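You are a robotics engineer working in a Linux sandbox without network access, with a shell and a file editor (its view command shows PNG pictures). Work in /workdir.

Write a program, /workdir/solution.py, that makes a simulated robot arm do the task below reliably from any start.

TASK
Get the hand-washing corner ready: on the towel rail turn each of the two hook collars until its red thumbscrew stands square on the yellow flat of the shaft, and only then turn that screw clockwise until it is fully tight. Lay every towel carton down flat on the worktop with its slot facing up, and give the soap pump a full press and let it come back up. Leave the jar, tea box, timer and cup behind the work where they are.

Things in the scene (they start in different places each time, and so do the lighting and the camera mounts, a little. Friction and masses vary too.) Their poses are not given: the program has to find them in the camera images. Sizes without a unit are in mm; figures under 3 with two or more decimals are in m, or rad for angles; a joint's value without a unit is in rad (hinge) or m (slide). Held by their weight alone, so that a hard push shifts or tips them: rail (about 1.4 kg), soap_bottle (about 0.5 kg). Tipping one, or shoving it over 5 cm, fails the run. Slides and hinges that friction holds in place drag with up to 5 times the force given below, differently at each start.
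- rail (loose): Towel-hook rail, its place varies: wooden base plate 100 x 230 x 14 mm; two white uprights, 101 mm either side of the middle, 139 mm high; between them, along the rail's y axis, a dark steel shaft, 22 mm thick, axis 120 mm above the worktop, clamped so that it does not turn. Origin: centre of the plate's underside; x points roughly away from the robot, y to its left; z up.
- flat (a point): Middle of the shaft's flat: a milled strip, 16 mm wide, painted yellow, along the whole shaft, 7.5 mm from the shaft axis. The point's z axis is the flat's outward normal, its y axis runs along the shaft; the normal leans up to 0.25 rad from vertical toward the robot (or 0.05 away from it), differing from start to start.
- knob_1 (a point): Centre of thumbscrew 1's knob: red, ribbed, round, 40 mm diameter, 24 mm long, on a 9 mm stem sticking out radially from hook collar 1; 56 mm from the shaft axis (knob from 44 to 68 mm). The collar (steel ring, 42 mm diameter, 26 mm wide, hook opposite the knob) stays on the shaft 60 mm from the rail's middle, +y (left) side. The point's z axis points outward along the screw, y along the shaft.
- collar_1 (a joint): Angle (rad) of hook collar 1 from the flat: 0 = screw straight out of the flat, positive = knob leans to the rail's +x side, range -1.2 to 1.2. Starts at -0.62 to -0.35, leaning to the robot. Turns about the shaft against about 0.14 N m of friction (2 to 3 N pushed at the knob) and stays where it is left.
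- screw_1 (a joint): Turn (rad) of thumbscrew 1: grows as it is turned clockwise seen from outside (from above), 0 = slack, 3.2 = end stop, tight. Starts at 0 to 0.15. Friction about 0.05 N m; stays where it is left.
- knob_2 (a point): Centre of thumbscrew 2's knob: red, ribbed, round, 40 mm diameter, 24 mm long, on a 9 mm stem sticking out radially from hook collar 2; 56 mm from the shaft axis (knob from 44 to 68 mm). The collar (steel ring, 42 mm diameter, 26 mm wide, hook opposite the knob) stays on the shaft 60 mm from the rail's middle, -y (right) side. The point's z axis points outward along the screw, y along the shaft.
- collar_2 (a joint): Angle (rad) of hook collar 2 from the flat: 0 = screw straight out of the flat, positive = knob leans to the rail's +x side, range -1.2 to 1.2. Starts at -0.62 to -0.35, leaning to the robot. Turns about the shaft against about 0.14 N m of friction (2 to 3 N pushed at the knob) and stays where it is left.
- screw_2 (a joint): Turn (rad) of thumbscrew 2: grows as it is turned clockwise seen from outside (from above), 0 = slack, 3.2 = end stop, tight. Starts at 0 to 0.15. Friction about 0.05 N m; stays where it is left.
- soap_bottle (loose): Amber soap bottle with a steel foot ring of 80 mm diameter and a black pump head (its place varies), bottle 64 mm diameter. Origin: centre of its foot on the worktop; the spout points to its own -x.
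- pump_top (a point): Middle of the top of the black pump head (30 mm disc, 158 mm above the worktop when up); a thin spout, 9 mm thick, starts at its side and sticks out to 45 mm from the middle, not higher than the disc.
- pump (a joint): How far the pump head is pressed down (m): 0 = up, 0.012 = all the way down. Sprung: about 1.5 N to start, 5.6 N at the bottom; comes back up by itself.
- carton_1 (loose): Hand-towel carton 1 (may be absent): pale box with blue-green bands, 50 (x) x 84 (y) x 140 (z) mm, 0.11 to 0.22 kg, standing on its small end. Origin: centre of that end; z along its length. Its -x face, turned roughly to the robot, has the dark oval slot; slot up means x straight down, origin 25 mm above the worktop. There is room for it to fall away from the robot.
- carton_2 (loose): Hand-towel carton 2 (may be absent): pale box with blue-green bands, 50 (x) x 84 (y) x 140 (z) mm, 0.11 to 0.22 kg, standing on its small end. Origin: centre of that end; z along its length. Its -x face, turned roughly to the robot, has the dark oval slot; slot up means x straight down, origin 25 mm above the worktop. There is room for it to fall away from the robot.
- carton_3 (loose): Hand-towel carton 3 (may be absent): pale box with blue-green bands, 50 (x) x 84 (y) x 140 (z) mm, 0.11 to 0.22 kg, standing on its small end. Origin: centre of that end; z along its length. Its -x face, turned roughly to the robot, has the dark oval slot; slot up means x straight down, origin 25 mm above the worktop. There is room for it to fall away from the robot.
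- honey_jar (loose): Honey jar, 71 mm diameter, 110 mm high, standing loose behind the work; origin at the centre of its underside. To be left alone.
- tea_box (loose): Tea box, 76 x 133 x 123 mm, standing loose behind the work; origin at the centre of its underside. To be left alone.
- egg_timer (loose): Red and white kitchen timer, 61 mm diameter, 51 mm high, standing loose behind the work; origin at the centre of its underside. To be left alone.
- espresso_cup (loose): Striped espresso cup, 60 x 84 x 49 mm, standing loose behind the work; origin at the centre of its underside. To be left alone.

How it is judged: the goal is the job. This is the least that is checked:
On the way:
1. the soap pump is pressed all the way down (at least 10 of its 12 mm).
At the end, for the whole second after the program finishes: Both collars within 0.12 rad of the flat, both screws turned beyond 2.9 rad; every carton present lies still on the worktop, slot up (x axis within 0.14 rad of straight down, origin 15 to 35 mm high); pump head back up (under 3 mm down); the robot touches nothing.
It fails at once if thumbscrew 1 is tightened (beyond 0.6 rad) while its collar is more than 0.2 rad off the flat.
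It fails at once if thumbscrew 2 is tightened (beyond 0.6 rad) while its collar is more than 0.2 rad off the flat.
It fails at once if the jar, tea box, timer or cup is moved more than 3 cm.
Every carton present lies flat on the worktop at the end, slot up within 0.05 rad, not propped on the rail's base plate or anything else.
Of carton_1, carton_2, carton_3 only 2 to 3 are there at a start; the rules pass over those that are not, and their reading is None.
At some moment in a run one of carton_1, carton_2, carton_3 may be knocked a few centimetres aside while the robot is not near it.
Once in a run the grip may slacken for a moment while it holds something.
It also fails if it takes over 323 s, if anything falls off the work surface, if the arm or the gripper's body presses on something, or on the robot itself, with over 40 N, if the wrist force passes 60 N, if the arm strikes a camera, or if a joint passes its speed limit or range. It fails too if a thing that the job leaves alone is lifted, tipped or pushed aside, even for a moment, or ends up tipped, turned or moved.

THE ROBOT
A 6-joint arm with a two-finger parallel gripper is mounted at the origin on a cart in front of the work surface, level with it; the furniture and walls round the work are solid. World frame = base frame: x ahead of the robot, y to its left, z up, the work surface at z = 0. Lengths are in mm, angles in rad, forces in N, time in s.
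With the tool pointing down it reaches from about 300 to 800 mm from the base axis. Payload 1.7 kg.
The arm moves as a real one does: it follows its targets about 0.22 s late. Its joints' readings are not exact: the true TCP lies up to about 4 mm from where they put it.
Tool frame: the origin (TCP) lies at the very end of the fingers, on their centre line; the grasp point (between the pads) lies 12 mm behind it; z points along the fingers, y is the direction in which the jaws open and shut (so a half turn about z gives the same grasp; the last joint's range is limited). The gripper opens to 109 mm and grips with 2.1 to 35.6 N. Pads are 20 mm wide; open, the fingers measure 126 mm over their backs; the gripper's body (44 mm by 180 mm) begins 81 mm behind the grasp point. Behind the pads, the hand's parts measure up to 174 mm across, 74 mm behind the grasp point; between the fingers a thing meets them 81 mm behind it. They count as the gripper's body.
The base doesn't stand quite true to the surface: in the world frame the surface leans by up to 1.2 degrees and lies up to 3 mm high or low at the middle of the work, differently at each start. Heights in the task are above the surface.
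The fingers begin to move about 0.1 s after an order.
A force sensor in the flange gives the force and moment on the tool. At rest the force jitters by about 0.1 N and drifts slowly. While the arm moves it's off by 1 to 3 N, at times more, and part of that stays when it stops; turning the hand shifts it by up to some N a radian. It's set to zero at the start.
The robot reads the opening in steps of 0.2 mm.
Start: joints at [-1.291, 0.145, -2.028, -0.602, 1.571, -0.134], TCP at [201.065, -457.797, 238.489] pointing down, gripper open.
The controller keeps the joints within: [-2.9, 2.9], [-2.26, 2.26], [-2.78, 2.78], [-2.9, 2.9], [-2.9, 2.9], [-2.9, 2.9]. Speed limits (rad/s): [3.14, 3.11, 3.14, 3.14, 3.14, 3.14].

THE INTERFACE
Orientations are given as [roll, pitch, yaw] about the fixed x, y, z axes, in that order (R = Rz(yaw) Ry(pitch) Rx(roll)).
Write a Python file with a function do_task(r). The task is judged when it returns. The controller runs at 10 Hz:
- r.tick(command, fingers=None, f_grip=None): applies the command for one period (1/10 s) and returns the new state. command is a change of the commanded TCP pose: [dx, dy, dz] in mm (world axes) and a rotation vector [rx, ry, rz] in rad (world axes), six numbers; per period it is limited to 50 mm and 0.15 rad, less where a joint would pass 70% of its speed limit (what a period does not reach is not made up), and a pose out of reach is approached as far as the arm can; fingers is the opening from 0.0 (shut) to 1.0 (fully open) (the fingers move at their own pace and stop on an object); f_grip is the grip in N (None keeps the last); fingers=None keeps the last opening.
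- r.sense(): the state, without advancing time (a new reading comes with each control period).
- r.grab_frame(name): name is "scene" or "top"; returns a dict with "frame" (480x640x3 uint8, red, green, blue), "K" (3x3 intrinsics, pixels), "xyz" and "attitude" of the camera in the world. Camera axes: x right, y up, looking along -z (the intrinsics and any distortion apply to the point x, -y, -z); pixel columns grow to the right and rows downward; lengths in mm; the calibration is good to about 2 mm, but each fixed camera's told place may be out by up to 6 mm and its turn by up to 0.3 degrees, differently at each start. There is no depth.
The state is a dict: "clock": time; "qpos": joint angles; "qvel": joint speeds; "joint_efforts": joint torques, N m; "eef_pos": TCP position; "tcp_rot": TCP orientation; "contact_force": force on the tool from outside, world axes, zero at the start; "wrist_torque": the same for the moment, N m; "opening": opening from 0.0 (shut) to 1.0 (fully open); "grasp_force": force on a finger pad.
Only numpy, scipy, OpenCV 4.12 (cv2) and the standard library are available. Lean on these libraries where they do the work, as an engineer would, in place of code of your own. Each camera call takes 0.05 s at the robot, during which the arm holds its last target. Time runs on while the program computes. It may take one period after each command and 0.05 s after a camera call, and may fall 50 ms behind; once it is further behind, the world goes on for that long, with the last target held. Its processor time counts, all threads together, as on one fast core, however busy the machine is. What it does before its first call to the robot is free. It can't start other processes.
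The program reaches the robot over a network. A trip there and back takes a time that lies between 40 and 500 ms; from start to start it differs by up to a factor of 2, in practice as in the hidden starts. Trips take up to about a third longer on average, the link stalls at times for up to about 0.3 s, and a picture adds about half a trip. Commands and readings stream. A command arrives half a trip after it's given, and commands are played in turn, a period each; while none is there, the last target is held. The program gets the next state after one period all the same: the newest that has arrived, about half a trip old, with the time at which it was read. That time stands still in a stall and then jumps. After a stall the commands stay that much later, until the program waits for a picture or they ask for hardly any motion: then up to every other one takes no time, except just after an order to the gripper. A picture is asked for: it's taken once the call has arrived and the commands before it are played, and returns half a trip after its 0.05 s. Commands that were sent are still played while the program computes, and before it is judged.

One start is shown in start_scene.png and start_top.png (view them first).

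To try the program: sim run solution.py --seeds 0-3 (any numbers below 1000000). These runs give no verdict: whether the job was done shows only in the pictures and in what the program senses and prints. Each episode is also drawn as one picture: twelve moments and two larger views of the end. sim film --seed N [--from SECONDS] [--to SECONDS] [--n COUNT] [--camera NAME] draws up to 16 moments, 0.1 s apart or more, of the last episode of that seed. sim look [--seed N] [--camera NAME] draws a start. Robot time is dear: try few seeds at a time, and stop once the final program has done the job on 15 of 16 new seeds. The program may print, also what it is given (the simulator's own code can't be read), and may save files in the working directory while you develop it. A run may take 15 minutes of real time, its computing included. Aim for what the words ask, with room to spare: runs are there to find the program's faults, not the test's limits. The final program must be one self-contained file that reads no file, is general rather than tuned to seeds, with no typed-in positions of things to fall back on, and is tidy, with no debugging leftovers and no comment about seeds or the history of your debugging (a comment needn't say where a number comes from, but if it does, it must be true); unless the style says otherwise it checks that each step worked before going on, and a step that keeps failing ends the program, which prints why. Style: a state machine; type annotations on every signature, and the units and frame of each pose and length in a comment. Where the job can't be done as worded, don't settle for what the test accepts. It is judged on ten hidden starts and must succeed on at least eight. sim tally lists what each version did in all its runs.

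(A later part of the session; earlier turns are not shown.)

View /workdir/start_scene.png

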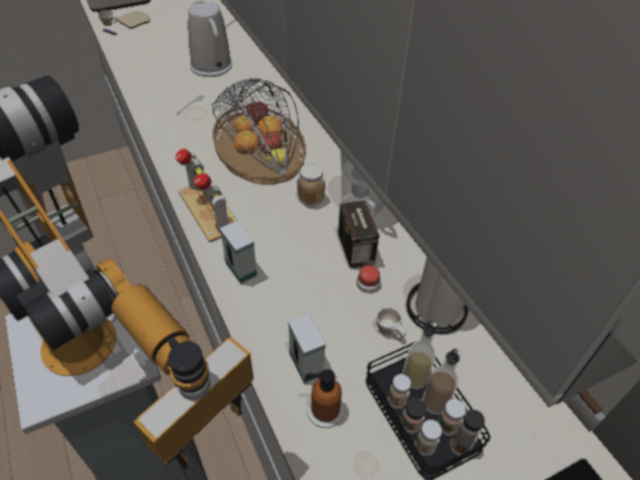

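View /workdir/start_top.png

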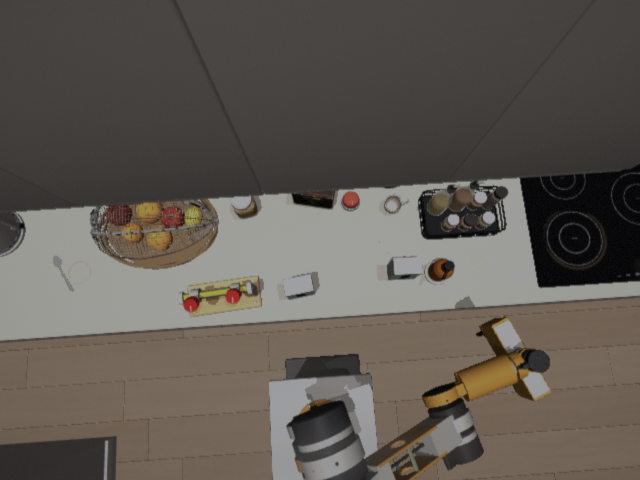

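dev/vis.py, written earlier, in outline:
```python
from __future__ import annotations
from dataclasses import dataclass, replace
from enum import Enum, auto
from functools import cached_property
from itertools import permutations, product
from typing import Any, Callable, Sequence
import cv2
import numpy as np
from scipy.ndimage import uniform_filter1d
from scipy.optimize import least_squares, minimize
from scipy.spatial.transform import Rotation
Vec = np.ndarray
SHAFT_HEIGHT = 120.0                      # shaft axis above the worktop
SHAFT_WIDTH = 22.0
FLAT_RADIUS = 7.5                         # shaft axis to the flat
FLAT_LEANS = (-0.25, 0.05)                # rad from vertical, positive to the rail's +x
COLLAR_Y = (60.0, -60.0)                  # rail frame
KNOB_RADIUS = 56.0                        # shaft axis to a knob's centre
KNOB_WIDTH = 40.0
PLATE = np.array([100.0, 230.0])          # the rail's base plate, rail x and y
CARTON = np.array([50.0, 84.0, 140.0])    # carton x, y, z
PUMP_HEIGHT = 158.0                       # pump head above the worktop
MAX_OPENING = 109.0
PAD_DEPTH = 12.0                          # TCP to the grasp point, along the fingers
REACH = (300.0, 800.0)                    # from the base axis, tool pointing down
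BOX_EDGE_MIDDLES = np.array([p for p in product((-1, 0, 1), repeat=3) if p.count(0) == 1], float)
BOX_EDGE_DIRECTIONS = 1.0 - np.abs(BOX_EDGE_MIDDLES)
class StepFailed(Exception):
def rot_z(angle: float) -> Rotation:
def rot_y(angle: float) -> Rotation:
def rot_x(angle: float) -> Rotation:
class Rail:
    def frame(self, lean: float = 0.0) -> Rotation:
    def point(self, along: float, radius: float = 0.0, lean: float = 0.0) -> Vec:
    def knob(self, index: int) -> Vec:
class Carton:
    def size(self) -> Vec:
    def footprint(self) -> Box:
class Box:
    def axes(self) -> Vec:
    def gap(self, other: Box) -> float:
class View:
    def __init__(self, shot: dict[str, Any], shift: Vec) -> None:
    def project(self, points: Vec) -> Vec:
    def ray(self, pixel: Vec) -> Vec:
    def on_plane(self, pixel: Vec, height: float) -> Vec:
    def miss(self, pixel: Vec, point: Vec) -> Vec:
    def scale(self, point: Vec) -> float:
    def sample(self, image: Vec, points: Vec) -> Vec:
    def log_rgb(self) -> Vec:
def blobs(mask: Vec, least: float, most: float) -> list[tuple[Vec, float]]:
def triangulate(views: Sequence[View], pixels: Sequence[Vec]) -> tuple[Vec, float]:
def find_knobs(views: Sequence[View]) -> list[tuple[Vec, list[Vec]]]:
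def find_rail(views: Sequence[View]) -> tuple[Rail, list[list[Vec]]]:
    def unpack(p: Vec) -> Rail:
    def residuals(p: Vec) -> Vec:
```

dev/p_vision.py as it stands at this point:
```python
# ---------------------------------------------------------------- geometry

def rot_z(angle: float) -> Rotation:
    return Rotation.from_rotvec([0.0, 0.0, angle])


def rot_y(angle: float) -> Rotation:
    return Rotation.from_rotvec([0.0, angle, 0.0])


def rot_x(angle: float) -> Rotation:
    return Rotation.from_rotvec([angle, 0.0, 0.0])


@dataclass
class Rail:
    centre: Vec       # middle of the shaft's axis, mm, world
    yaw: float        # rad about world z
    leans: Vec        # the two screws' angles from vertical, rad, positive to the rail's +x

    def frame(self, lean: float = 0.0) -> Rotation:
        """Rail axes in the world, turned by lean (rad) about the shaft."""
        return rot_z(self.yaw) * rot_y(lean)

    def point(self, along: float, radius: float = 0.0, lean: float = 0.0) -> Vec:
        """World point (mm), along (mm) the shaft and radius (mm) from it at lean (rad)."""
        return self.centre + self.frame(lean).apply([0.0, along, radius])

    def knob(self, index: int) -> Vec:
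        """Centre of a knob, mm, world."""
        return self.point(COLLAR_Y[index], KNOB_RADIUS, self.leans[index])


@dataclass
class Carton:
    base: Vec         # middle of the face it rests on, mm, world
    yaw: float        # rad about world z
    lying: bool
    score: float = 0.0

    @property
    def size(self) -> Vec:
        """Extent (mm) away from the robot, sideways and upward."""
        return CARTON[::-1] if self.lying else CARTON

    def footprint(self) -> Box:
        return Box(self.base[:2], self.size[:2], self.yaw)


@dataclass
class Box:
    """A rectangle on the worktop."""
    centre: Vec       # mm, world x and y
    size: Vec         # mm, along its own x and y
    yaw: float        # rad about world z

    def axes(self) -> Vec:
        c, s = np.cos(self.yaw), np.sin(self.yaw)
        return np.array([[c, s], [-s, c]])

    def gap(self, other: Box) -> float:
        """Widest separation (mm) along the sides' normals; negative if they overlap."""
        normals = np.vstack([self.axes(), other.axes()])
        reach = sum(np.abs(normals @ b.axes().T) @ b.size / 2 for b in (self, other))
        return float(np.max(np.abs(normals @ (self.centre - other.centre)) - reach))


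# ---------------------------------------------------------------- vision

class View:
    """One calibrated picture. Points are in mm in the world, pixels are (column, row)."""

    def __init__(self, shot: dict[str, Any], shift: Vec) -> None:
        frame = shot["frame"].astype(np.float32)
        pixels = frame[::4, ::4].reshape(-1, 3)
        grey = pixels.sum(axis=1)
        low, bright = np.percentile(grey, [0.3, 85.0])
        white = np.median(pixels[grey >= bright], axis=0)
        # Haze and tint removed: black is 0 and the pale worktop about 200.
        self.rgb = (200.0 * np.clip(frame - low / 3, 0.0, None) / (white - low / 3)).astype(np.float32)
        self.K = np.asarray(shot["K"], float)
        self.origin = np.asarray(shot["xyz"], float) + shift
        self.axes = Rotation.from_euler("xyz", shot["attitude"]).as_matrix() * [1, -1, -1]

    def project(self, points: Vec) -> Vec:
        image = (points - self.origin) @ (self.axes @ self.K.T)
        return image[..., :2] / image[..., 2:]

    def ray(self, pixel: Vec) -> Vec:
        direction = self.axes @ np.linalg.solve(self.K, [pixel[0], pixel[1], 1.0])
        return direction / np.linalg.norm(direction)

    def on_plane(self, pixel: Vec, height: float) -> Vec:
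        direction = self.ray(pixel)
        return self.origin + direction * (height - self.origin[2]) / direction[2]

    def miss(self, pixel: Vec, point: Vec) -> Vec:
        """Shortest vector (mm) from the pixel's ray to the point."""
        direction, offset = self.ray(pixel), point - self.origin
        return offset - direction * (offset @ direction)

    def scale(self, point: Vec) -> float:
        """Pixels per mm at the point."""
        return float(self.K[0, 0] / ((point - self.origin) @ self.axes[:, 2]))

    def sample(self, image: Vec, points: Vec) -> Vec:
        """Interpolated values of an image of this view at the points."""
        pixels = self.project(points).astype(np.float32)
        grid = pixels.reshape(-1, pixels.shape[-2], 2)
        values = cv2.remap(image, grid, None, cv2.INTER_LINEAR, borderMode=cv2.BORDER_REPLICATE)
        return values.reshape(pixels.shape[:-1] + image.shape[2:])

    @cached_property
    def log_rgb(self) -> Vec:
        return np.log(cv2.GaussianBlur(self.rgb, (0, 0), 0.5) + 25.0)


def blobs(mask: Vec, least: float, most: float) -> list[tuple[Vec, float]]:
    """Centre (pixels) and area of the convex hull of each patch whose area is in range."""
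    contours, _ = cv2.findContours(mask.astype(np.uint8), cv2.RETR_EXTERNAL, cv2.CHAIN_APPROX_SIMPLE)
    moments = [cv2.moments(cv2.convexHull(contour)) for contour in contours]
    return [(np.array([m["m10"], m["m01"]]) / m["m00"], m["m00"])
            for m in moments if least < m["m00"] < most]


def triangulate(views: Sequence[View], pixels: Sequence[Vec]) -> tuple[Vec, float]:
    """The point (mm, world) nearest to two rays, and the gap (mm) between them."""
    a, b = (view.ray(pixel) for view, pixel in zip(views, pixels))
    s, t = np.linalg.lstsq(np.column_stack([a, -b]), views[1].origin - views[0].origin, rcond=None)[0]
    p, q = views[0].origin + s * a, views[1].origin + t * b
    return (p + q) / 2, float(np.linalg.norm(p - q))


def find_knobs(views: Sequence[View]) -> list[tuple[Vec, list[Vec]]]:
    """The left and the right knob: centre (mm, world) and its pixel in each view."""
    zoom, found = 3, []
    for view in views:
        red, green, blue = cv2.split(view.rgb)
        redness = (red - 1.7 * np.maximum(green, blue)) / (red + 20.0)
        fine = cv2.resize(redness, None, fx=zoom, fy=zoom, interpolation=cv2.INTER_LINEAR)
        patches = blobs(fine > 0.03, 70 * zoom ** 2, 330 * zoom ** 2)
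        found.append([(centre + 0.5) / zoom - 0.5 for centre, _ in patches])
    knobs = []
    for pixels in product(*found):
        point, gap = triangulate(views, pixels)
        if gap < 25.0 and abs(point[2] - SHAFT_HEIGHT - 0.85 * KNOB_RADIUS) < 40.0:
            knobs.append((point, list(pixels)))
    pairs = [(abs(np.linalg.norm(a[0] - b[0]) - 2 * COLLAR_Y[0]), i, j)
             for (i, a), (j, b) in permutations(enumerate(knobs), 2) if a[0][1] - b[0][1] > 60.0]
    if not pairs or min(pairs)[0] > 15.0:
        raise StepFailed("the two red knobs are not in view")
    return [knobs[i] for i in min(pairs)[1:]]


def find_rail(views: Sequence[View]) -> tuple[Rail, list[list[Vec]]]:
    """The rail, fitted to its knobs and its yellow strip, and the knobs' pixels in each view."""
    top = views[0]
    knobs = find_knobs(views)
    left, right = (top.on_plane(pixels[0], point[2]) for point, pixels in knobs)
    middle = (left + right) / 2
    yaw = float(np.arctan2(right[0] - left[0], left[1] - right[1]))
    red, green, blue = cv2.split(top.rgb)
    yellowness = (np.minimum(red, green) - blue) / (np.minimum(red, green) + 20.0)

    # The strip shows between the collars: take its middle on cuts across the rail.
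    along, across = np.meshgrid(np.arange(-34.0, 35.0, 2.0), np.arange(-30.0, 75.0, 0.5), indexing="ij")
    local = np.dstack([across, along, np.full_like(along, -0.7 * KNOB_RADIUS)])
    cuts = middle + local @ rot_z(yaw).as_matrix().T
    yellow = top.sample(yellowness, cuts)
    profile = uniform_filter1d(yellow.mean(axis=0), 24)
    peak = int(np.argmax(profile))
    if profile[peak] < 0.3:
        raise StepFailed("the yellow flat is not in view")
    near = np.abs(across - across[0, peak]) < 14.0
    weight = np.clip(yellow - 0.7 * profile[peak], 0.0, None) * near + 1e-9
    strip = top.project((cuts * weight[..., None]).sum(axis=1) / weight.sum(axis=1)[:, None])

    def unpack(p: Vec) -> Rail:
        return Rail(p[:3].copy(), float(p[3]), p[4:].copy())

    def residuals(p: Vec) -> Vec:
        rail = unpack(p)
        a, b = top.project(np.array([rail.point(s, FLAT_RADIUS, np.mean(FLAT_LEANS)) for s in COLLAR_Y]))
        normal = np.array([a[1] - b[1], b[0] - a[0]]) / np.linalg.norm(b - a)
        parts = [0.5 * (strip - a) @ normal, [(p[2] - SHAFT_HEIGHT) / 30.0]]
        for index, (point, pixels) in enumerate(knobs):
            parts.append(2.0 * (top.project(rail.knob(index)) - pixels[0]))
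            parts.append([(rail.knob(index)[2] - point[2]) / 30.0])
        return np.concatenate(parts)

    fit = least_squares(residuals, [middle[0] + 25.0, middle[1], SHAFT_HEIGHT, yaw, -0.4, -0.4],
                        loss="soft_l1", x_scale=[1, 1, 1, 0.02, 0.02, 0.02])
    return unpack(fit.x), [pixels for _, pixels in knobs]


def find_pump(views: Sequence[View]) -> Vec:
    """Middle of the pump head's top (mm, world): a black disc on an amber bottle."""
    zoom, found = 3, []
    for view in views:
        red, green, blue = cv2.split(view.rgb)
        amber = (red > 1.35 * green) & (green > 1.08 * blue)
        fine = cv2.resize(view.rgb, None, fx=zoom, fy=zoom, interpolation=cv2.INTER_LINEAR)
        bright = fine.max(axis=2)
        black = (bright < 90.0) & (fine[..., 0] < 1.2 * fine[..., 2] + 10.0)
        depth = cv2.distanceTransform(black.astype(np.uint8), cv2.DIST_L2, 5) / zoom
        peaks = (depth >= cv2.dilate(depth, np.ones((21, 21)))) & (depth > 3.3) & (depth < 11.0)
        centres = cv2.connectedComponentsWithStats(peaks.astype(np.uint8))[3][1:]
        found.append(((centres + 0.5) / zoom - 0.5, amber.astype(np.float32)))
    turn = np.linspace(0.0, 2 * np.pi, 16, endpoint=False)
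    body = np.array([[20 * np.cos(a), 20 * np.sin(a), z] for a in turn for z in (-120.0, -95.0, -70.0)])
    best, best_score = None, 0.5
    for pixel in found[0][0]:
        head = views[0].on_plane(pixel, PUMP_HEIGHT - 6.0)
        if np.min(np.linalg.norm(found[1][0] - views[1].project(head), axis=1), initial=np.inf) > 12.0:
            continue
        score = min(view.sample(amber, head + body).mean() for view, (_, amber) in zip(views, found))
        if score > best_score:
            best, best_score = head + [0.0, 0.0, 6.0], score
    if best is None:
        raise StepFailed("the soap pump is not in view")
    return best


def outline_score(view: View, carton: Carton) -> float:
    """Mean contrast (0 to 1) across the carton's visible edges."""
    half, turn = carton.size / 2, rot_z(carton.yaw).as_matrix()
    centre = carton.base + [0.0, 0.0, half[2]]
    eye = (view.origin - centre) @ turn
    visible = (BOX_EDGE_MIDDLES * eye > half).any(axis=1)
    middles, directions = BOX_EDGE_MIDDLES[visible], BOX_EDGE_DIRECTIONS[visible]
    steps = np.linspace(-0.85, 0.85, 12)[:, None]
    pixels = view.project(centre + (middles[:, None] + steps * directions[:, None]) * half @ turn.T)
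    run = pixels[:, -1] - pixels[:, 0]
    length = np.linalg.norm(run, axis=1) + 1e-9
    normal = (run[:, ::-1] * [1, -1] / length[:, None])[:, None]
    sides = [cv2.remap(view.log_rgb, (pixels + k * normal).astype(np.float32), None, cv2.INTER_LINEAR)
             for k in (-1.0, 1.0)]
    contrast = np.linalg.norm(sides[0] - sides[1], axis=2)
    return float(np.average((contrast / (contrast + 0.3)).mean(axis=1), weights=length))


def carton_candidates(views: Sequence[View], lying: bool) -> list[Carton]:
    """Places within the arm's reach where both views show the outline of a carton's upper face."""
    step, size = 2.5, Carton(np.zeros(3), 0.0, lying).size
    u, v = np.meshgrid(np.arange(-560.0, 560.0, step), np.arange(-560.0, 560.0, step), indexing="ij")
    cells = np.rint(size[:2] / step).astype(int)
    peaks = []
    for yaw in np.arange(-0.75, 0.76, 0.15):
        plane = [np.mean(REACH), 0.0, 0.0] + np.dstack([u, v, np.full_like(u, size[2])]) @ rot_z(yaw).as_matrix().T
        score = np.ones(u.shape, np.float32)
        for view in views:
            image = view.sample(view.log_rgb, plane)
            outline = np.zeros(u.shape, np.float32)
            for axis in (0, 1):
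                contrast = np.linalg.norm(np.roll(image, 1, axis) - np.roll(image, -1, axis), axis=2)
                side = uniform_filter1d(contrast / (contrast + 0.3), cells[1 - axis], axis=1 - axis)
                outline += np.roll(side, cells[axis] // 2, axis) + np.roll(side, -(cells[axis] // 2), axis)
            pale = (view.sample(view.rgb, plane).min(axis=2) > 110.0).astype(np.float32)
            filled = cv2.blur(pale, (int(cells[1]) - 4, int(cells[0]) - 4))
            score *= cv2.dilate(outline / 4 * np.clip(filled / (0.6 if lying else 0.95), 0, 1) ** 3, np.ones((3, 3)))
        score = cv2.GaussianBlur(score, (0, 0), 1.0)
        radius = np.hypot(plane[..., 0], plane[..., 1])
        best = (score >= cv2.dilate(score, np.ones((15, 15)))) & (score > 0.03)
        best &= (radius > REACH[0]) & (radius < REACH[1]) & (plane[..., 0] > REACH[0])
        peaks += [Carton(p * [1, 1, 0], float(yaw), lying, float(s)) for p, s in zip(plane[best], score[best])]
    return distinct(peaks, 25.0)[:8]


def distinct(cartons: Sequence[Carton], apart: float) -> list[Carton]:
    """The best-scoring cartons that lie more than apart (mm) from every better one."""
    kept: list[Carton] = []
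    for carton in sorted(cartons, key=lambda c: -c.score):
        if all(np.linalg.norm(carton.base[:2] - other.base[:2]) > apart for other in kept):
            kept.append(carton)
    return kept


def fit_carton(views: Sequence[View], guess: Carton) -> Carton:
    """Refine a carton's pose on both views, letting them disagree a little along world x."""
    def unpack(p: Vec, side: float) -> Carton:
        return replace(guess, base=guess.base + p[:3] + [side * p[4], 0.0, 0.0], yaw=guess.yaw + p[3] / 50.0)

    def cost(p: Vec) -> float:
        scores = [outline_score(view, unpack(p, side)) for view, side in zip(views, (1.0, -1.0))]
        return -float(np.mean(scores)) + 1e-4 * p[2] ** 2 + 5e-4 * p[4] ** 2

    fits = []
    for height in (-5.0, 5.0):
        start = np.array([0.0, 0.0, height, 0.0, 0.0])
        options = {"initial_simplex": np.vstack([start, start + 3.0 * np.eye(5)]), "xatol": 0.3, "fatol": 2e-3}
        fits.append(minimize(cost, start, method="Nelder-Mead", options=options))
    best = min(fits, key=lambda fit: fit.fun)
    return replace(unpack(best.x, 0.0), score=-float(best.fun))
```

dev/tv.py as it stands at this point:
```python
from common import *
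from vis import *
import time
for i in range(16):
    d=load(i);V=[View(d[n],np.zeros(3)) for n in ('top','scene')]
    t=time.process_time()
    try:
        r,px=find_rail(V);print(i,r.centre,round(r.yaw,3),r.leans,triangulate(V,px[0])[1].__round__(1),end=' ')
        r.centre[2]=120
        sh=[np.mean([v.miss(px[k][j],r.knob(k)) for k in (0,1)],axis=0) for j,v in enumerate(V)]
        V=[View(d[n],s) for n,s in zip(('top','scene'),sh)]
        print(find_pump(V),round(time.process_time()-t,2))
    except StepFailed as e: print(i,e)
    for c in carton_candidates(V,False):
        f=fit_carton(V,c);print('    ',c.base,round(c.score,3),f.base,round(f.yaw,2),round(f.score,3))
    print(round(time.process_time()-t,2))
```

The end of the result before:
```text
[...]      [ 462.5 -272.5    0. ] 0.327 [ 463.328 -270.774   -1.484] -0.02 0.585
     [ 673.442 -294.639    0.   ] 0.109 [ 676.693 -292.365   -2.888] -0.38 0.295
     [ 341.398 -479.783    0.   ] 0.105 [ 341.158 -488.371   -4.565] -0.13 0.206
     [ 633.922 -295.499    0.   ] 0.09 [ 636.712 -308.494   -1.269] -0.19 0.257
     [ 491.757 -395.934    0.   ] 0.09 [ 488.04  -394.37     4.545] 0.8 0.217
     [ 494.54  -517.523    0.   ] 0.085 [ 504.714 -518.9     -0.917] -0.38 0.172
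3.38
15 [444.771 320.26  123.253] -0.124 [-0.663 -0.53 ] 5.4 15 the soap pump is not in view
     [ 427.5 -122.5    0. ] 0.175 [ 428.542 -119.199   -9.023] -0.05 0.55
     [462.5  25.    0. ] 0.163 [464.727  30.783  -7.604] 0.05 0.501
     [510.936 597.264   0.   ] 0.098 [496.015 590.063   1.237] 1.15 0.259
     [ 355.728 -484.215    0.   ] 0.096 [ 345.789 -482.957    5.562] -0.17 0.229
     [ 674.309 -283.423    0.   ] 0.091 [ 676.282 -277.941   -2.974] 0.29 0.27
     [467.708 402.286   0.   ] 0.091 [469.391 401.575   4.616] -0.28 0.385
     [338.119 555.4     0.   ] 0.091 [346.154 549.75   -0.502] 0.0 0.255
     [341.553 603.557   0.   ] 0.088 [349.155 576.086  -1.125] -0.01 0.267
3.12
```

```bash
cd /workdir/dev; python3 - <<'E'
s=open('p_vision.py').read()
a=s.index('def find_pump');b=s.index('def outline_score')
s=s[:a]+'''def ring(radius: float, height: float, count: int = 12) -> Vec:
    """Points (mm) on a level circle about the z axis."""
    turn = np.linspace(0.0, 2 * np.pi, count, endpoint=False)
    return np.column_stack([radius * np.cos(turn), radius * np.sin(turn), np.full(count, height)])


def find_pump(views: Sequence[View]) -> Vec:
    """Middle of the pump head's top (mm, world): a black disc on an amber bottle."""
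    maps = []
    for view in views:
        red, green, blue = cv2.split(view.rgb)
        amber = np.clip(((red - np.maximum(green, blue)) / (red + 25.0) - 0.07) / 0.1, 0.0, 1.0)
        maps.append((amber, np.clip((160.0 - view.rgb.max(axis=2)) / 70.0, 0.0, 1.0) * (1.0 - amber)))

    def match(feet: Vec) -> Vec:
        score = np.ones(len(feet))
        for view, (amber, black) in zip(views, maps):
            body, around, head = (view.sample(image, feet[:, None] + points).mean(axis=1) for image, points in (
                (amber, ring(22.0, 55.0)), (amber, ring(60.0, 55.0)), (black, ring(9.0, PUMP_HEIGHT - 4.0, 6))))
            score *= np.clip(body - around, 0.0, None) * head
        return score

    feet = np.array(list(product(np.arange(*REACH, 5.0), np.arange(-REACH[1], REACH[1], 5.0), [0.0])))
    score = np.concatenate([match(part) for part in np.array_split(feet, 4)])
    if score.max() < 0.15:
        raise StepFailed("the soap pump is not in view")
    shifts = np.array(list(product(np.arange(-10.0, 10.5), np.arange(-10.0, 10.5), [0.0])))
    feet = feet[np.argmax(score)] + shifts
    inside, outside = (views[0].sample(maps[0][1], feet[:, None] + ring(radius, PUMP_HEIGHT - 6.0, 24)).mean(axis=1)
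                       for radius in (13.0, 20.0))
    return feet[np.argmax(inside - outside)] + [0.0, 0.0, PUMP_HEIGHT]


'''+s[b:]
s+='''

def band_tint(view: View, carton: Carton) -> float:
    """How blue-green (0: grey) the view is along the rims of the carton's two small ends."""
    half, turn = carton.size / 2, rot_z(carton.yaw).as_matrix()
    length = 0 if carton.lying else 2
    centre = carton.base + [0.0, 0.0, half[2]]
    facing = BOX_EDGE_MIDDLES * ((view.origin - centre) @ turn) > half
    rims = (BOX_EDGE_MIDDLES[:, length] != 0) & np.delete(facing, length, axis=1).any(axis=1)
    points = (BOX_EDGE_MIDDLES[rims, None] + np.linspace(-0.7, 0.7, 8)[:, None] * BOX_EDGE_DIRECTIONS[rims, None]) * half
    points[..., length] *= 0.9
    red, green, blue = view.sample(view.rgb, centre + points @ turn.T).reshape(-1, 3).T
    return float(np.mean((np.minimum(green, blue) - red) / (green + 20.0)))
'''
open('p_vision.py','w').write(s)
s=open('tv.py').read()
s=s.replace("print('    ',c.base,round(c.score,3),f.base,round(f.yaw,2),round(f.score,3))","f.score>.36 and print('    ',round(c.score,3),f.base,round(f.yaw,2),round(f.score,3),round(band_tint(V[1],f),3))")
s=s.replace("    print(round(time.process_time()-t,2))\n","")
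open('tv.py','w').write(s)
E
sed -i 's/^    if score.max() < 0.15:/    print(score.max().round(2),end=" ")\n&/' p_vision.py; cat p_head.py p_vision.py > vis.py;sed -i '/print(score.max/d' p_vision.py; python3 tv.py
```

```text
0 [438.227 322.533 129.656] 0.294 [-0.525 -0.727] 5.6 0.54 [ 441. -440.  158.] 0.4
     0.336 [429.717  44.805  -2.33 ] -0.07 0.622 0.09
     0.313 [ 444.149 -123.371   -6.208] 0.1 0.604 0.093
     0.278 [ 437.267 -289.172   -8.07 ] 0.08 0.602 0.097
     0.097 [462.193 296.113   0.126] 0.16 0.4 -0.653
1 [435.997 333.627 121.218] 0.368 [-0.65  -0.548] 7.5 0.68 [ 399. -404.  158.] 0.44
     0.327 [ 431.907 -273.62    -4.425] 0.14 0.588 0.133
     0.301 [ 437.167 -119.724   -2.377] -0.13 0.584 0.102
     0.246 [456.778  42.658  -3.963] 0.05 0.549 0.11
2 [431.458 287.508 127.23 ] -0.097 [-0.49  -0.648] 8.1 0.59 [ 441. -421.  158.] 0.37
     0.359 [ 456.781 -124.912   -3.003] 0.13 0.579 0.069
     0.357 [ 448.285 -275.227   -3.61 ] -0.06 0.616 0.065
     0.299 [457.065  36.327  -2.184] -0.09 0.607 0.068
     0.116 [367.192 181.383   2.814] -0.67 0.413 -0.16
     0.094 [441.356 245.989  -1.004] -0.2 0.468 -0.356
3 [414.982 278.189 117.363] 0.175 [-0.699 -0.704] 1.0 0.81 [ 404. -434.  158.] 0.46
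     0.341 [ 450.375 -119.959   -1.189] 0.1 0.614 0.072
     0.329 [ 466.882 -286.694    0.081] -0.18 0.607 0.056
     0.307 [446.537  39.68    1.22 ] -0.11 0.61 0.068
4 [455.493 302.274 120.532] -0.114 [-0.579 -0.463] 3.6 0.73 [ 426. -402.  158.] 0.28
     0.23 [ 464.135 -275.019   -5.212] 0.06 0.577 0.076
     0.193 [ 463.25  -124.685   -4.079] -0.01 0.548 0.066
5 [450.377 314.152 123.548] 0.006 [-0.7   -0.712] 2.1 0.55 [ 719. -156.  158.] 0.34
     0.247 [ 444.036 -119.759   -6.416] -0.04 0.589 0.061
     0.236 [468.356  44.942  -5.108] 0.04 0.574 0.059
     0.214 [ 433.549 -274.444   -9.987] 0.01 0.588 0.056
6 [441.639 288.926 128.029] 0.061 [-0.421 -0.427] 1.8 0.61 [ 411. -458.  158.] 0.34
     0.216 [ 430.865 -119.606    1.259] 0.02 0.54 0.065
     0.182 [468.922  41.359  -2.234] -0.15 0.515 0.038
7 [441.849 320.906 127.358] -0.02 [-0.532 -0.77 ] 1.8 0.45 [ 425. -438.  158.] 0.37
     0.256 [ 426.77  -281.324   -9.49 ] 0.14 0.593 0.042
     0.225 [440.447  35.595  -3.545] -0.11 0.591 0.041
     0.222 [ 458.204 -121.099   -5.837] -0.17 0.556 0.034
     0.104 [471.153 405.975  -1.503] -0.17 0.39 -0.284
     0.081 [452.179 284.325  -4.398] -0.21 0.438 -0.367
8 [436.62  307.867 121.751] -0.094 [-0.499 -0.388] 6.0 0.8 [ 429. -416.  158.] 0.35
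     0.268 [424.243  39.924  -0.645] 0.02 0.602 0.067
     0.241 [ 460.416 -117.32     0.213] 0.0 0.583 0.065
     0.096 [694.91  175.371   1.369] -0.15 0.395 -0.023
9 [463.308 289.347 124.624] 0.276 [-0.406 -0.428] 10.4 0.7 [ 432. -425.  158.] 0.38
     0.265 [468.826  50.231  -0.404] -0.1 0.603 0.083
     0.254 [ 463.321 -121.805   -1.473] 0.08 0.575 0.09
     0.252 [ 467.342 -267.668   -2.293] -0.08 0.604 0.099
10 [460.212 282.237 128.632] -0.079 [-0.675 -0.511] 3.2 0.66 [ 456. -407.  158.] 0.36
     0.284 [458.396  45.996  -3.127] -0.01 0.579 0.076
     0.278 [ 462.998 -284.11    -7.296] -0.12 0.593 0.094
     0.254 [ 457.662 -128.788   -3.274] -0.11 0.589 0.085
11 [411.338 300.722 110.597] -0.139 [-0.563 -0.782] 0.6 0.77 [ 427. -431.  158.] 0.38
     0.328 [ 422.2   -274.738    3.288] -0.06 0.597 0.116
     0.295 [ 436.829 -110.452    2.335] 0.04 0.578 0.101
     0.27 [424.661  34.842   2.85 ] 0.13 0.562 0.112
     0.124 [568.787 564.433   2.544] -0.37 0.372 -0.359
     0.11 [ 659.574 -292.784    5.473] -0.48 0.368 -0.03
12 [436.775 324.27  111.033] 0.139 [-0.59  -0.629] 1.4 0.7 [ 402. -403.  158.] 0.37
     0.294 [ 444.804 -106.437   -1.535] 0.08 0.604 0.09
     0.28 [ 429.573 -281.357   -1.153] -0.15 0.608 0.081
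     0.252 [456.368  52.054   0.064] -0.01 0.572 0.049
     0.118 [ 340.921 -379.487    2.552] 0.11 0.381 -0.003
13 [458.92  323.031 123.983] -0.002 [-0.552 -0.662] 3.3 0.64 [ 462. -436.  158.] 0.35
     0.325 [ 429.977 -113.05    -1.889] -0.1 0.645 0.09
     0.316 [445.841  46.438  -0.384] -0.05 0.594 0.076
     0.278 [ 463.171 -269.515   -4.703] 0.05 0.607 0.09
14 [448.403 299.596 117.816] 0.328 [-0.547 -0.488] 0.7 0.75 [ 432. -404.  158.] 0.27
     0.347 [454.244  45.203  -1.532] -0.1 0.598 0.065
     0.346 [ 450.545 -102.286   -1.865] 0.03 0.6 0.076
     0.327 [ 463.328 -270.774   -1.484] -0.02 0.585 0.074
15 [444.771 320.26  123.253] -0.124 [-0.663 -0.53 ] 5.4 0.37 [ 453. -405.  158.] 0.29
     0.175 [ 428.542 -119.199   -9.023] -0.05 0.55 0.051
     0.163 [464.727  30.783  -7.604] 0.05 0.501 0.056
     0.091 [469.391 401.575   4.616] -0.28 0.385 -0.176
```

```bash
cd /workdir/dev; python3 - <<'E'
s=open('p_vision.py').read()
s=s.replace('''        maps.append((amber, np.clip((160.0 - view.rgb.max(axis=2)) / 70.0, 0.0, 1.0) * (1.0 - amber)))
''','''        black = np.clip((160.0 - view.rgb.max(axis=2)) / 70.0, 0.0, 1.0) * (1.0 - amber)
        maps.append((amber * np.clip((green - blue) / (red + 25.0) / 0.06, 0.0, 1.0), black))
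''')
s=s.replace('''            body, around, head = (view.sample(image, feet[:, None] + points).mean(axis=1) for image, points in (
                (amber, ring(22.0, 55.0)), (amber, ring(60.0, 55.0)), (black, ring(9.0, PUMP_HEIGHT - 4.0, 6))))
            score *= np.clip(body - around, 0.0, None) * head
''','''            for image, inner, outer, height in ((amber, 22.0, 60.0, 55.0), (black, 9.0, 32.0, PUMP_HEIGHT - 4.0)):
                on, off = (view.sample(image, feet[:, None] + ring(radius, height)).mean(axis=1)
                           for radius in (inner, outer))
                score *= np.clip(on - off, 0.0, None)
''').replace("score.max() < 0.15","score.max() < 0.06")
open('p_vision.py','w').write(s)
E
cat p_head.py p_vision.py | sed 's/^    if score.max() < 0.06:/    print(score.max().round(2),score[np.linalg.norm(feet-feet[score.argmax()],axis=1)>50].max().round(3),end=" ")\n&/' > vis.py; python3 tv.py | grep -v "^  " | cut -d']' -f3-
cat > p_arm.py <<'E'


# ---------------------------------------------------------------- arm

def tool_down(frame: Rotation, spin: float = 0.0) -> Rotation:
    """Tool pointing along the frame's -z, jaws along its y, then turned by spin (rad) about its z."""
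    return frame * rot_z(spin) * rot_x(np.pi)


class Arm:
    """Cartesian motion of the TCP (mm, world) over the delayed link."""

    def __init__(self, robot: Any) -> None:
        self.robot = robot
        self.state: dict[str, Any] = robot.sense()
        self.target_pos, self.target_rot = self.pos, self.rot

    @property
    def pos(self) -> Vec:
        return np.array(self.state["eef_pos"], float)

    @property
    def rot(self) -> Rotation:
        return Rotation.from_euler("xyz", self.state["tcp_rot"])

    @property
    def force(self) -> Vec:
        return np.array(self.state["contact_force"], float)

    @property
    def moment(self) -> Vec:
        return np.array(self.state["wrist_torque"], float)

    @property
    def opening(self) -> float:
        """Gap between the pads, mm."""
        return float(self.state["opening"]) * MAX_OPENING

    def step(self, pos: Vec | None = None, rot: Rotation | None = None, **gripper: float) -> bool:
        """Command a pose for one period; True if a new reading came back."""
        pos = self.target_pos if pos is None else np.array(pos, float)
        rot = self.target_rot if rot is None else rot
        clock = self.state["clock"]
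        command = np.concatenate([pos - self.target_pos, (rot * self.target_rot.inv()).as_rotvec()])
        self.state = self.robot.tick(command.tolist(), **gripper)
        self.target_pos, self.target_rot = pos, rot
        return bool(self.state["clock"] > clock)

    def hold(self, readings: int) -> tuple[Vec, Vec]:
        """Stand still for some new readings; their mean force and moment (world)."""
        seen = []
        while len(seen) < readings:
            if self.step():
                seen.append(np.concatenate([self.force, self.moment]))
        mean = np.mean(seen, axis=0)
        return mean[:3], mean[3:]

    def glide(self, pos: Vec, rot: Rotation | None = None, speed: float = 220.0, spin: float = 1.0) -> None:
        """Send a straight move with soft ends, at most speed (mm/s) and spin (rad/s)."""
        start, start_rot = self.target_pos, self.target_rot
        turn = np.zeros(3) if rot is None else (rot * start_rot.inv()).as_rotvec()
        for share in ramp(max(np.linalg.norm(pos - start) / speed, np.linalg.norm(turn) / spin)):
            self.step(start + share * (pos - start), Rotation.from_rotvec(share * turn) * start_rot)

    def settle(self, within: float = 0.4) -> None:
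        """Wait until the arm is within (mm) of its target."""
        for _ in range(40):
            self.hold(1)
            turn = (self.rot * self.target_rot.inv()).magnitude()
            if np.linalg.norm(self.pos - self.target_pos) < within and turn < within / 50.0:
                return
        print('unsettled', self.pos - self.target_pos, turn)

    def move(self, pos: Vec, rot: Rotation | None = None, speed: float = 220.0, spin: float = 1.0) -> None:
        self.glide(pos, rot, speed, spin)
        self.settle()


def ramp(duration: float) -> Vec:
    """Shares of a move, one per period, at a top speed that alone would take duration (s)."""
    speed = np.convolve(np.ones(max(1, int(np.ceil(duration * 10.0)))), np.ones(3))
    return np.cumsum(speed) / speed.sum()
E
cat p_head.py p_vision.py p_arm.py > vis.py
cat > e1.py <<'E'
import sys,pickle; sys.path.insert(0,'/workdir/dev')
from vis import *
np.set_printoptions(precision=2,suppress=True,linewidth=170)
def do_task(r):
    a=Arm(r)
    V=[View(r.grab_frame(n),np.zeros(3)) for n in ('top','scene')]
    rail,px=find_rail(V);rail.centre[2]=120;print(rail)
    a.glide(a.target_pos+[0,0,20]); a.hold(12); print(a.pos-a.target_pos,(a.rot*a.target_rot.inv()).as_rotvec()*1000)
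    a.target_pos,a.target_rot=a.pos,a.rot
    R=tool_down(rail.frame(),np.pi/2)
    a.step(fingers=55/109,f_grip=2.1)
    a.glide(np.array([400,-150,260]),tool_down(rot_z(0.))); a.move(rail.point(0,140),R); print(a.state['qpos'],a.state['clock'])
    a.move(rail.point(0,-8),speed=100)
    F=rail.frame().inv()
    for k in range(3):
        f0,_=a.hold(4)
        a.step(fingers=0.1,f_grip=2.1)
        for i in range(16):
            a.step();print(round(a.state['clock'],2),round(a.opening,2),round(a.state['grasp_force'],2),F.apply(a.force-f0),F.apply(a.pos-a.target_pos))
        f,_=a.hold(3);w=a.opening;d=np.sign(F.apply(f-f0)[0])*(w-22)/2;print('shift',d)
        a.step(fingers=40/109);a.hold(6)
        rail.centre+=rail.frame().apply([d,0,0]);a.move(rail.point(0,-8))
        if abs(d)<.3:break
    a.glide(rail.point(0,30),speed=100);a.step(fingers=0.,f_grip=20)
    a.move(rail.point(0,25),tool_down(rail.frame(0.3)))
    z=25;L=[]
    for x in (-8,-20,-17,-14,-11,-8,-5,-2,1,4):
        a.move(rail.point(0,z)+rail.frame().apply([x,0,0]))
        f0,_=a.hold(4);log=[]
        while a.target_pos[2]>115:
            a.step(a.target_pos-[0,0,0.2]);log.append([a.target_pos[2],a.pos[2],*F.apply(a.force-f0)])
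            if (a.force-f0)[2]>2.5:break
        for i in range(8):
            a.step();log.append([a.target_pos[2],a.pos[2],*F.apply(a.force-f0)])
        print(x,log[-1],F.apply(a.pos-rail.centre))
        if not L: print(np.array(log)[-35:])
        L.append(log);z=a.target_pos[2]-120+5;a.glide(a.target_pos+[0,0,5])
    a.move(rail.point(0,140))
    pickle.dump(L,open('/workdir/dev/e1.pkl','wb'))
E
cd ..; sim run dev/e1.py --seeds 0
```

```text
 5.6 0.43 0.039 [ 441. -440.  158.] 0.54
 7.5 0.53 0.013 [ 399. -404.  158.] 0.47
 8.1 0.33 0.017 [ 441. -421.  158.] 0.46
 1.0 0.78 0.027 [ 404. -434.  158.] 0.49
 3.6 0.44 0.016 [ 426. -402.  158.] 0.3
 2.1 0.42 0.046 [ 454. -417.  158.] 0.29
 1.8 0.58 0.057 [ 411. -458.  158.] 0.3
 1.8 0.38 0.021 [ 425. -438.  158.] 0.32
 6.0 0.74 0.03 [ 429. -416.  158.] 0.28
 10.4 0.66 0.06 [ 432. -425.  158.] 0.29
 3.2 0.49 0.015 [ 456. -407.  158.] 0.3
 0.6 0.72 0.025 [ 427. -431.  158.] 0.3
 1.4 0.56 0.05 [ 402. -403.  158.] 0.32
 3.3 0.55 0.025 [ 462. -436.  158.] 0.29
 0.7 0.55 0.043 [ 432. -404.  158.] 0.29
 5.4 0.31 0.074 [ 453. -405.  158.] 0.29
seed 0: ran (84.38 s)
  peaks (forces smoothed over 0.04 s; joint_speed as a share of its limit): {'wrist_N': 13.84, 'joint_speed': 0.3}
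  printed:
    Rail(centre=array([438.21, 322.43, 120.  ]), yaw=0.2932373335166941, leans=array([-0.52, -0.73]))
    [ 0.13 -0.42  0.77] [-1.8  -0.52 -0.01]
    [ 0.51  0.22 -1.84 -0.49  1.57 -1.35] 7.3417
    10.55 54.95 0.0 [0.35 0.27 0.01] [ 0.01 -0.02  0.06]
    10.6 54.95 0.0 [0.52 0.16 0.42] [-0.   -0.03  0.06]
    10.73 46.46 0.0 [ 0.08  0.14 -0.37] [-0.   -0.03  0.05]
    10.84 30.34 0.0 [0.35 0.18 0.08] [ 0.   -0.02  0.05]
    10.95 20.28 2.11 [-3.86  0.17  3.36] [-0.23  0.03 -0.08]
    11.03 20.28 2.1 [-3.74 -0.4   3.41] [-0.29  0.03 -0.13]
    11.1 20.28 2.11 [-3.67 -0.61  3.42] [-0.3   0.02 -0.14]
    11.23 20.28 2.11 [-3.45 -0.18  3.22] [-0.3   0.03 -0.13]
    11.32 20.28 2.11 [-3.93 -0.41  3.11] [-0.29  0.03 -0.12]
    11.43 20.28 2.11 [-3.56  0.05  3.43] [-0.31  0.03 -0.15]
    11.55 20.28 2.11 [-3.34 -0.14  3.42] [-0.31  0.02 -0.15]
    11.64 20.28 2.11 [-4.07 -0.38  3.48] [-0.3   0.01 -0.15]
    11.74 20.28 2.11 [-3.72 -0.29  3.2 ] [-0.29  0.04 -0.12]
    11.84 20.28 2.11 [-3.87 -0.46  3.26] [-0.3   0.02 -0.14]
    11.94 20.28 2.11 [-3.62  0.02  3.31] [-0.31  0.01 -0.15]
    12.04 20.28 2.11 [-3.68 -0.34  3.45] [-0.3   0.02 -0.14]
    shift 0.859031991174847
    14.73 40.04 0.0 [ 0.12 -0.14 -0.18] [0.21 0.32 0.3 ]
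    14.83 40.04 0.0 [-0.31 -0.13 -0.3 ] [0.21 0.32 0.3 ]
    14.94 30.34 0.0 [-0.17 -0.39 -0.29] [0.22 0.31 0.33]
    15.03 22.19 2.11 [-4.07 -0.95  3.78] [-0.09  0.38  0.08]
    15.15 22.02 2.11 [-4.72 -0.59  3.71] [-0.14  0.39  0.02]
    15.23 22.02 2.1 [-4.33 -1.26  3.77] [-0.15  0.38  0.01]
    15.32 22.02 2.1 [-4.22 -0.93  3.96] [-0.17  0.39 -0.  ]
    15.42 22.02 2.1 [-4.85 -0.69  3.79] [-0.17  0.39  0.01]
    15.54 22.02 2.1 [-4.34 -0.73  3.94] [-0.14  0.39  0.05]
    15.62 22.02 2.1 [-4.1  -0.55  3.72] [-0.14  0.38  0.02]
    15.74 22.02 2.1 [-4.3  -0.81  3.81] [-0.16  0.39  0.01]
    15.85 22.02 2.1 [-4.33 -0.58  4.02] [-0.15  0.38  0.02]
    15.94 22.02 2.1 [-4.29 -0.54  3.81] [-0.16  0.4   0.01]
    16.04 22.02 2.1 [-4.43 -0.97  3.82] [-0.17  0.4  -0.01]
    16.15 22.02 2.1 [-4.43 -0.82  3.76] [-0.15  0.4   0.01]
    16.24 22.02 2.1 [-4.56 -0.77  3.96] [-0.16  0.39  0.  ]
    shift -0.0077174112888407365
    -8 [np.float64(133.80000000000064), np.float64(134.8887687092522), np.float64(-7.09605977555438), np.float64(-1.1995837383936319), np.float64(11.679307095603317)] [-7.69  0.04 14.89]
    [[139.   140.24  -0.2    0.11   1.47]
     [138.8  140.24  -0.2    0.11   1.47]
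     [138.6  139.72  -0.45  -0.17   1.95]
     [138.4  139.56  -0.23  -0.27   1.47]
     [138.2  139.33  -0.85  -0.32   1.24]
     [138.   139.11  -0.53  -0.49   0.81]
     [137.8  138.91  -0.81  -0.52   0.98]
     [137.6  138.79  -0.98  -0.51   1.  ]
     [137.4  138.55  -0.98  -0.43   0.3 ]
     [137.2  138.38  -0.92  -0.5    0.49]
     [137.   138.12  -1.06  -0.81   0.8 ]
     [136.8  137.97  -0.96  -0.77   0.45]
     [136.6  137.97  -0.96  -0.77   0.45]
     [136.4  137.58  -0.39  -0.41  -0.05]
     [136.2  137.33  -0.26   0.1    0.6 ]
     [136.   137.14  -0.16  -0.15  -0.03]
     [135.8  136.94  -0.21  -0.05   0.6 ]
     [135.6  136.75  -0.06  -0.05   0.91]
     [135.4  136.54  -0.45   0.1    0.42]
     [135.2  136.35  -0.41   0.09   0.49]
     [135.   136.2   -0.44  -0.09   0.8 ]
     [134.8  135.93  -0.89  -0.07   0.59]
     [134.6  135.72  -0.76   0.01   1.02]
     [134.4  135.55  -0.41   0.42   0.69]
     [134.2  135.42  -1.03   0.1    0.8 ]
     [134.   135.22  -1.28  -0.07   2.1 ]
     [133.8  135.16  -2.33   0.04   3.71]
     [133.8  135.16  -2.33   0.04   3.71]
     [133.8  135.16  -2.33   0.04   3.71]
     [133.8  134.99  -3.9   -0.78   7.18]
     [133.8  134.95  -5.53  -0.84  10.03]
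     [133.8  134.92  -6.48  -1.55  10.75]
     [133.8  134.93  -6.69  -1.64  11.5 ]
     [133.8  134.89  -6.59  -1.72  11.64]
     [133.8  134.89  -7.1   -1.2   11.68]]
    -20 [np.float64(128.40000000000123), np.float64(129.3216662265389), np.float64(-5.827051450801522), np.float64(0.09912329941010216), np.float64(9.978908567664966)] [-19.68   0.2    9.32]
    -17 [np.float64(130.80000000000138), np.float64(131.98062169099867), np.float64(-2.2604859815160445), np.float64(0.7389002090189742), np.float64(7.668085978682818)] [-16.16  -0.01  11.98]
    -14 [np.float64(132.40000000000157), np.float64(133.8925062360036), np.float64(-1.2285999033992252), np.float64(-0.476266772391231), np.float64(7.250355505077616)] [-12.92   0.13  13.89]
    -11 [np.float64(133.80000000000177), np.float64(134.58161488577196), np.float64(0.30176376673350364), np.float64(-0.009687955003492014), np.float64(6.232352284292199)] [-10.36   0.1   14.58]
    -8 [np.float64(134.40000000000202), np.float64(135.21342251622085), np.float64(-4.584311980220026), np.float64(-0.3171532737972675), np.float64(9.633514522565104)] [-7.79 -0.03 15.21]
    -5 [np.float64(133.40000000000236), np.float64(134.30853048447418), np.float64(-3.7766565221526736), np.float64(-1.7833304622075092), np.float64(9.625517669584482)] [-4.59  0.08 14.31]
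    -2 [np.float64(132.4000000000027), np.float64(133.37823127404312), np.float64(-4.5779457887394015), np.float64(-1.937842744534159), np.float64(10.139181625220811)] [-1.61  0.03 13.38]
    1 [np.float64(131.60000000000304), np.float64(132.49519908873123), np.float64(-5.131322400691322), np.float64(-0.821087671902277), np.float64(10.171184402171383)] [ 1.24  0.02 12.5 ]
    4 [np.float64(130.80000000000337), np.float64(131.60909659414565), np.float64(-4.512697314887543), np.float64(-1.5907509100240753), np.float64(9.599211719430947)] [ 4.19  0.02 11.61]
seed 0 drawn, picture: /workdir/pics/film_19_0.png
1 run
```

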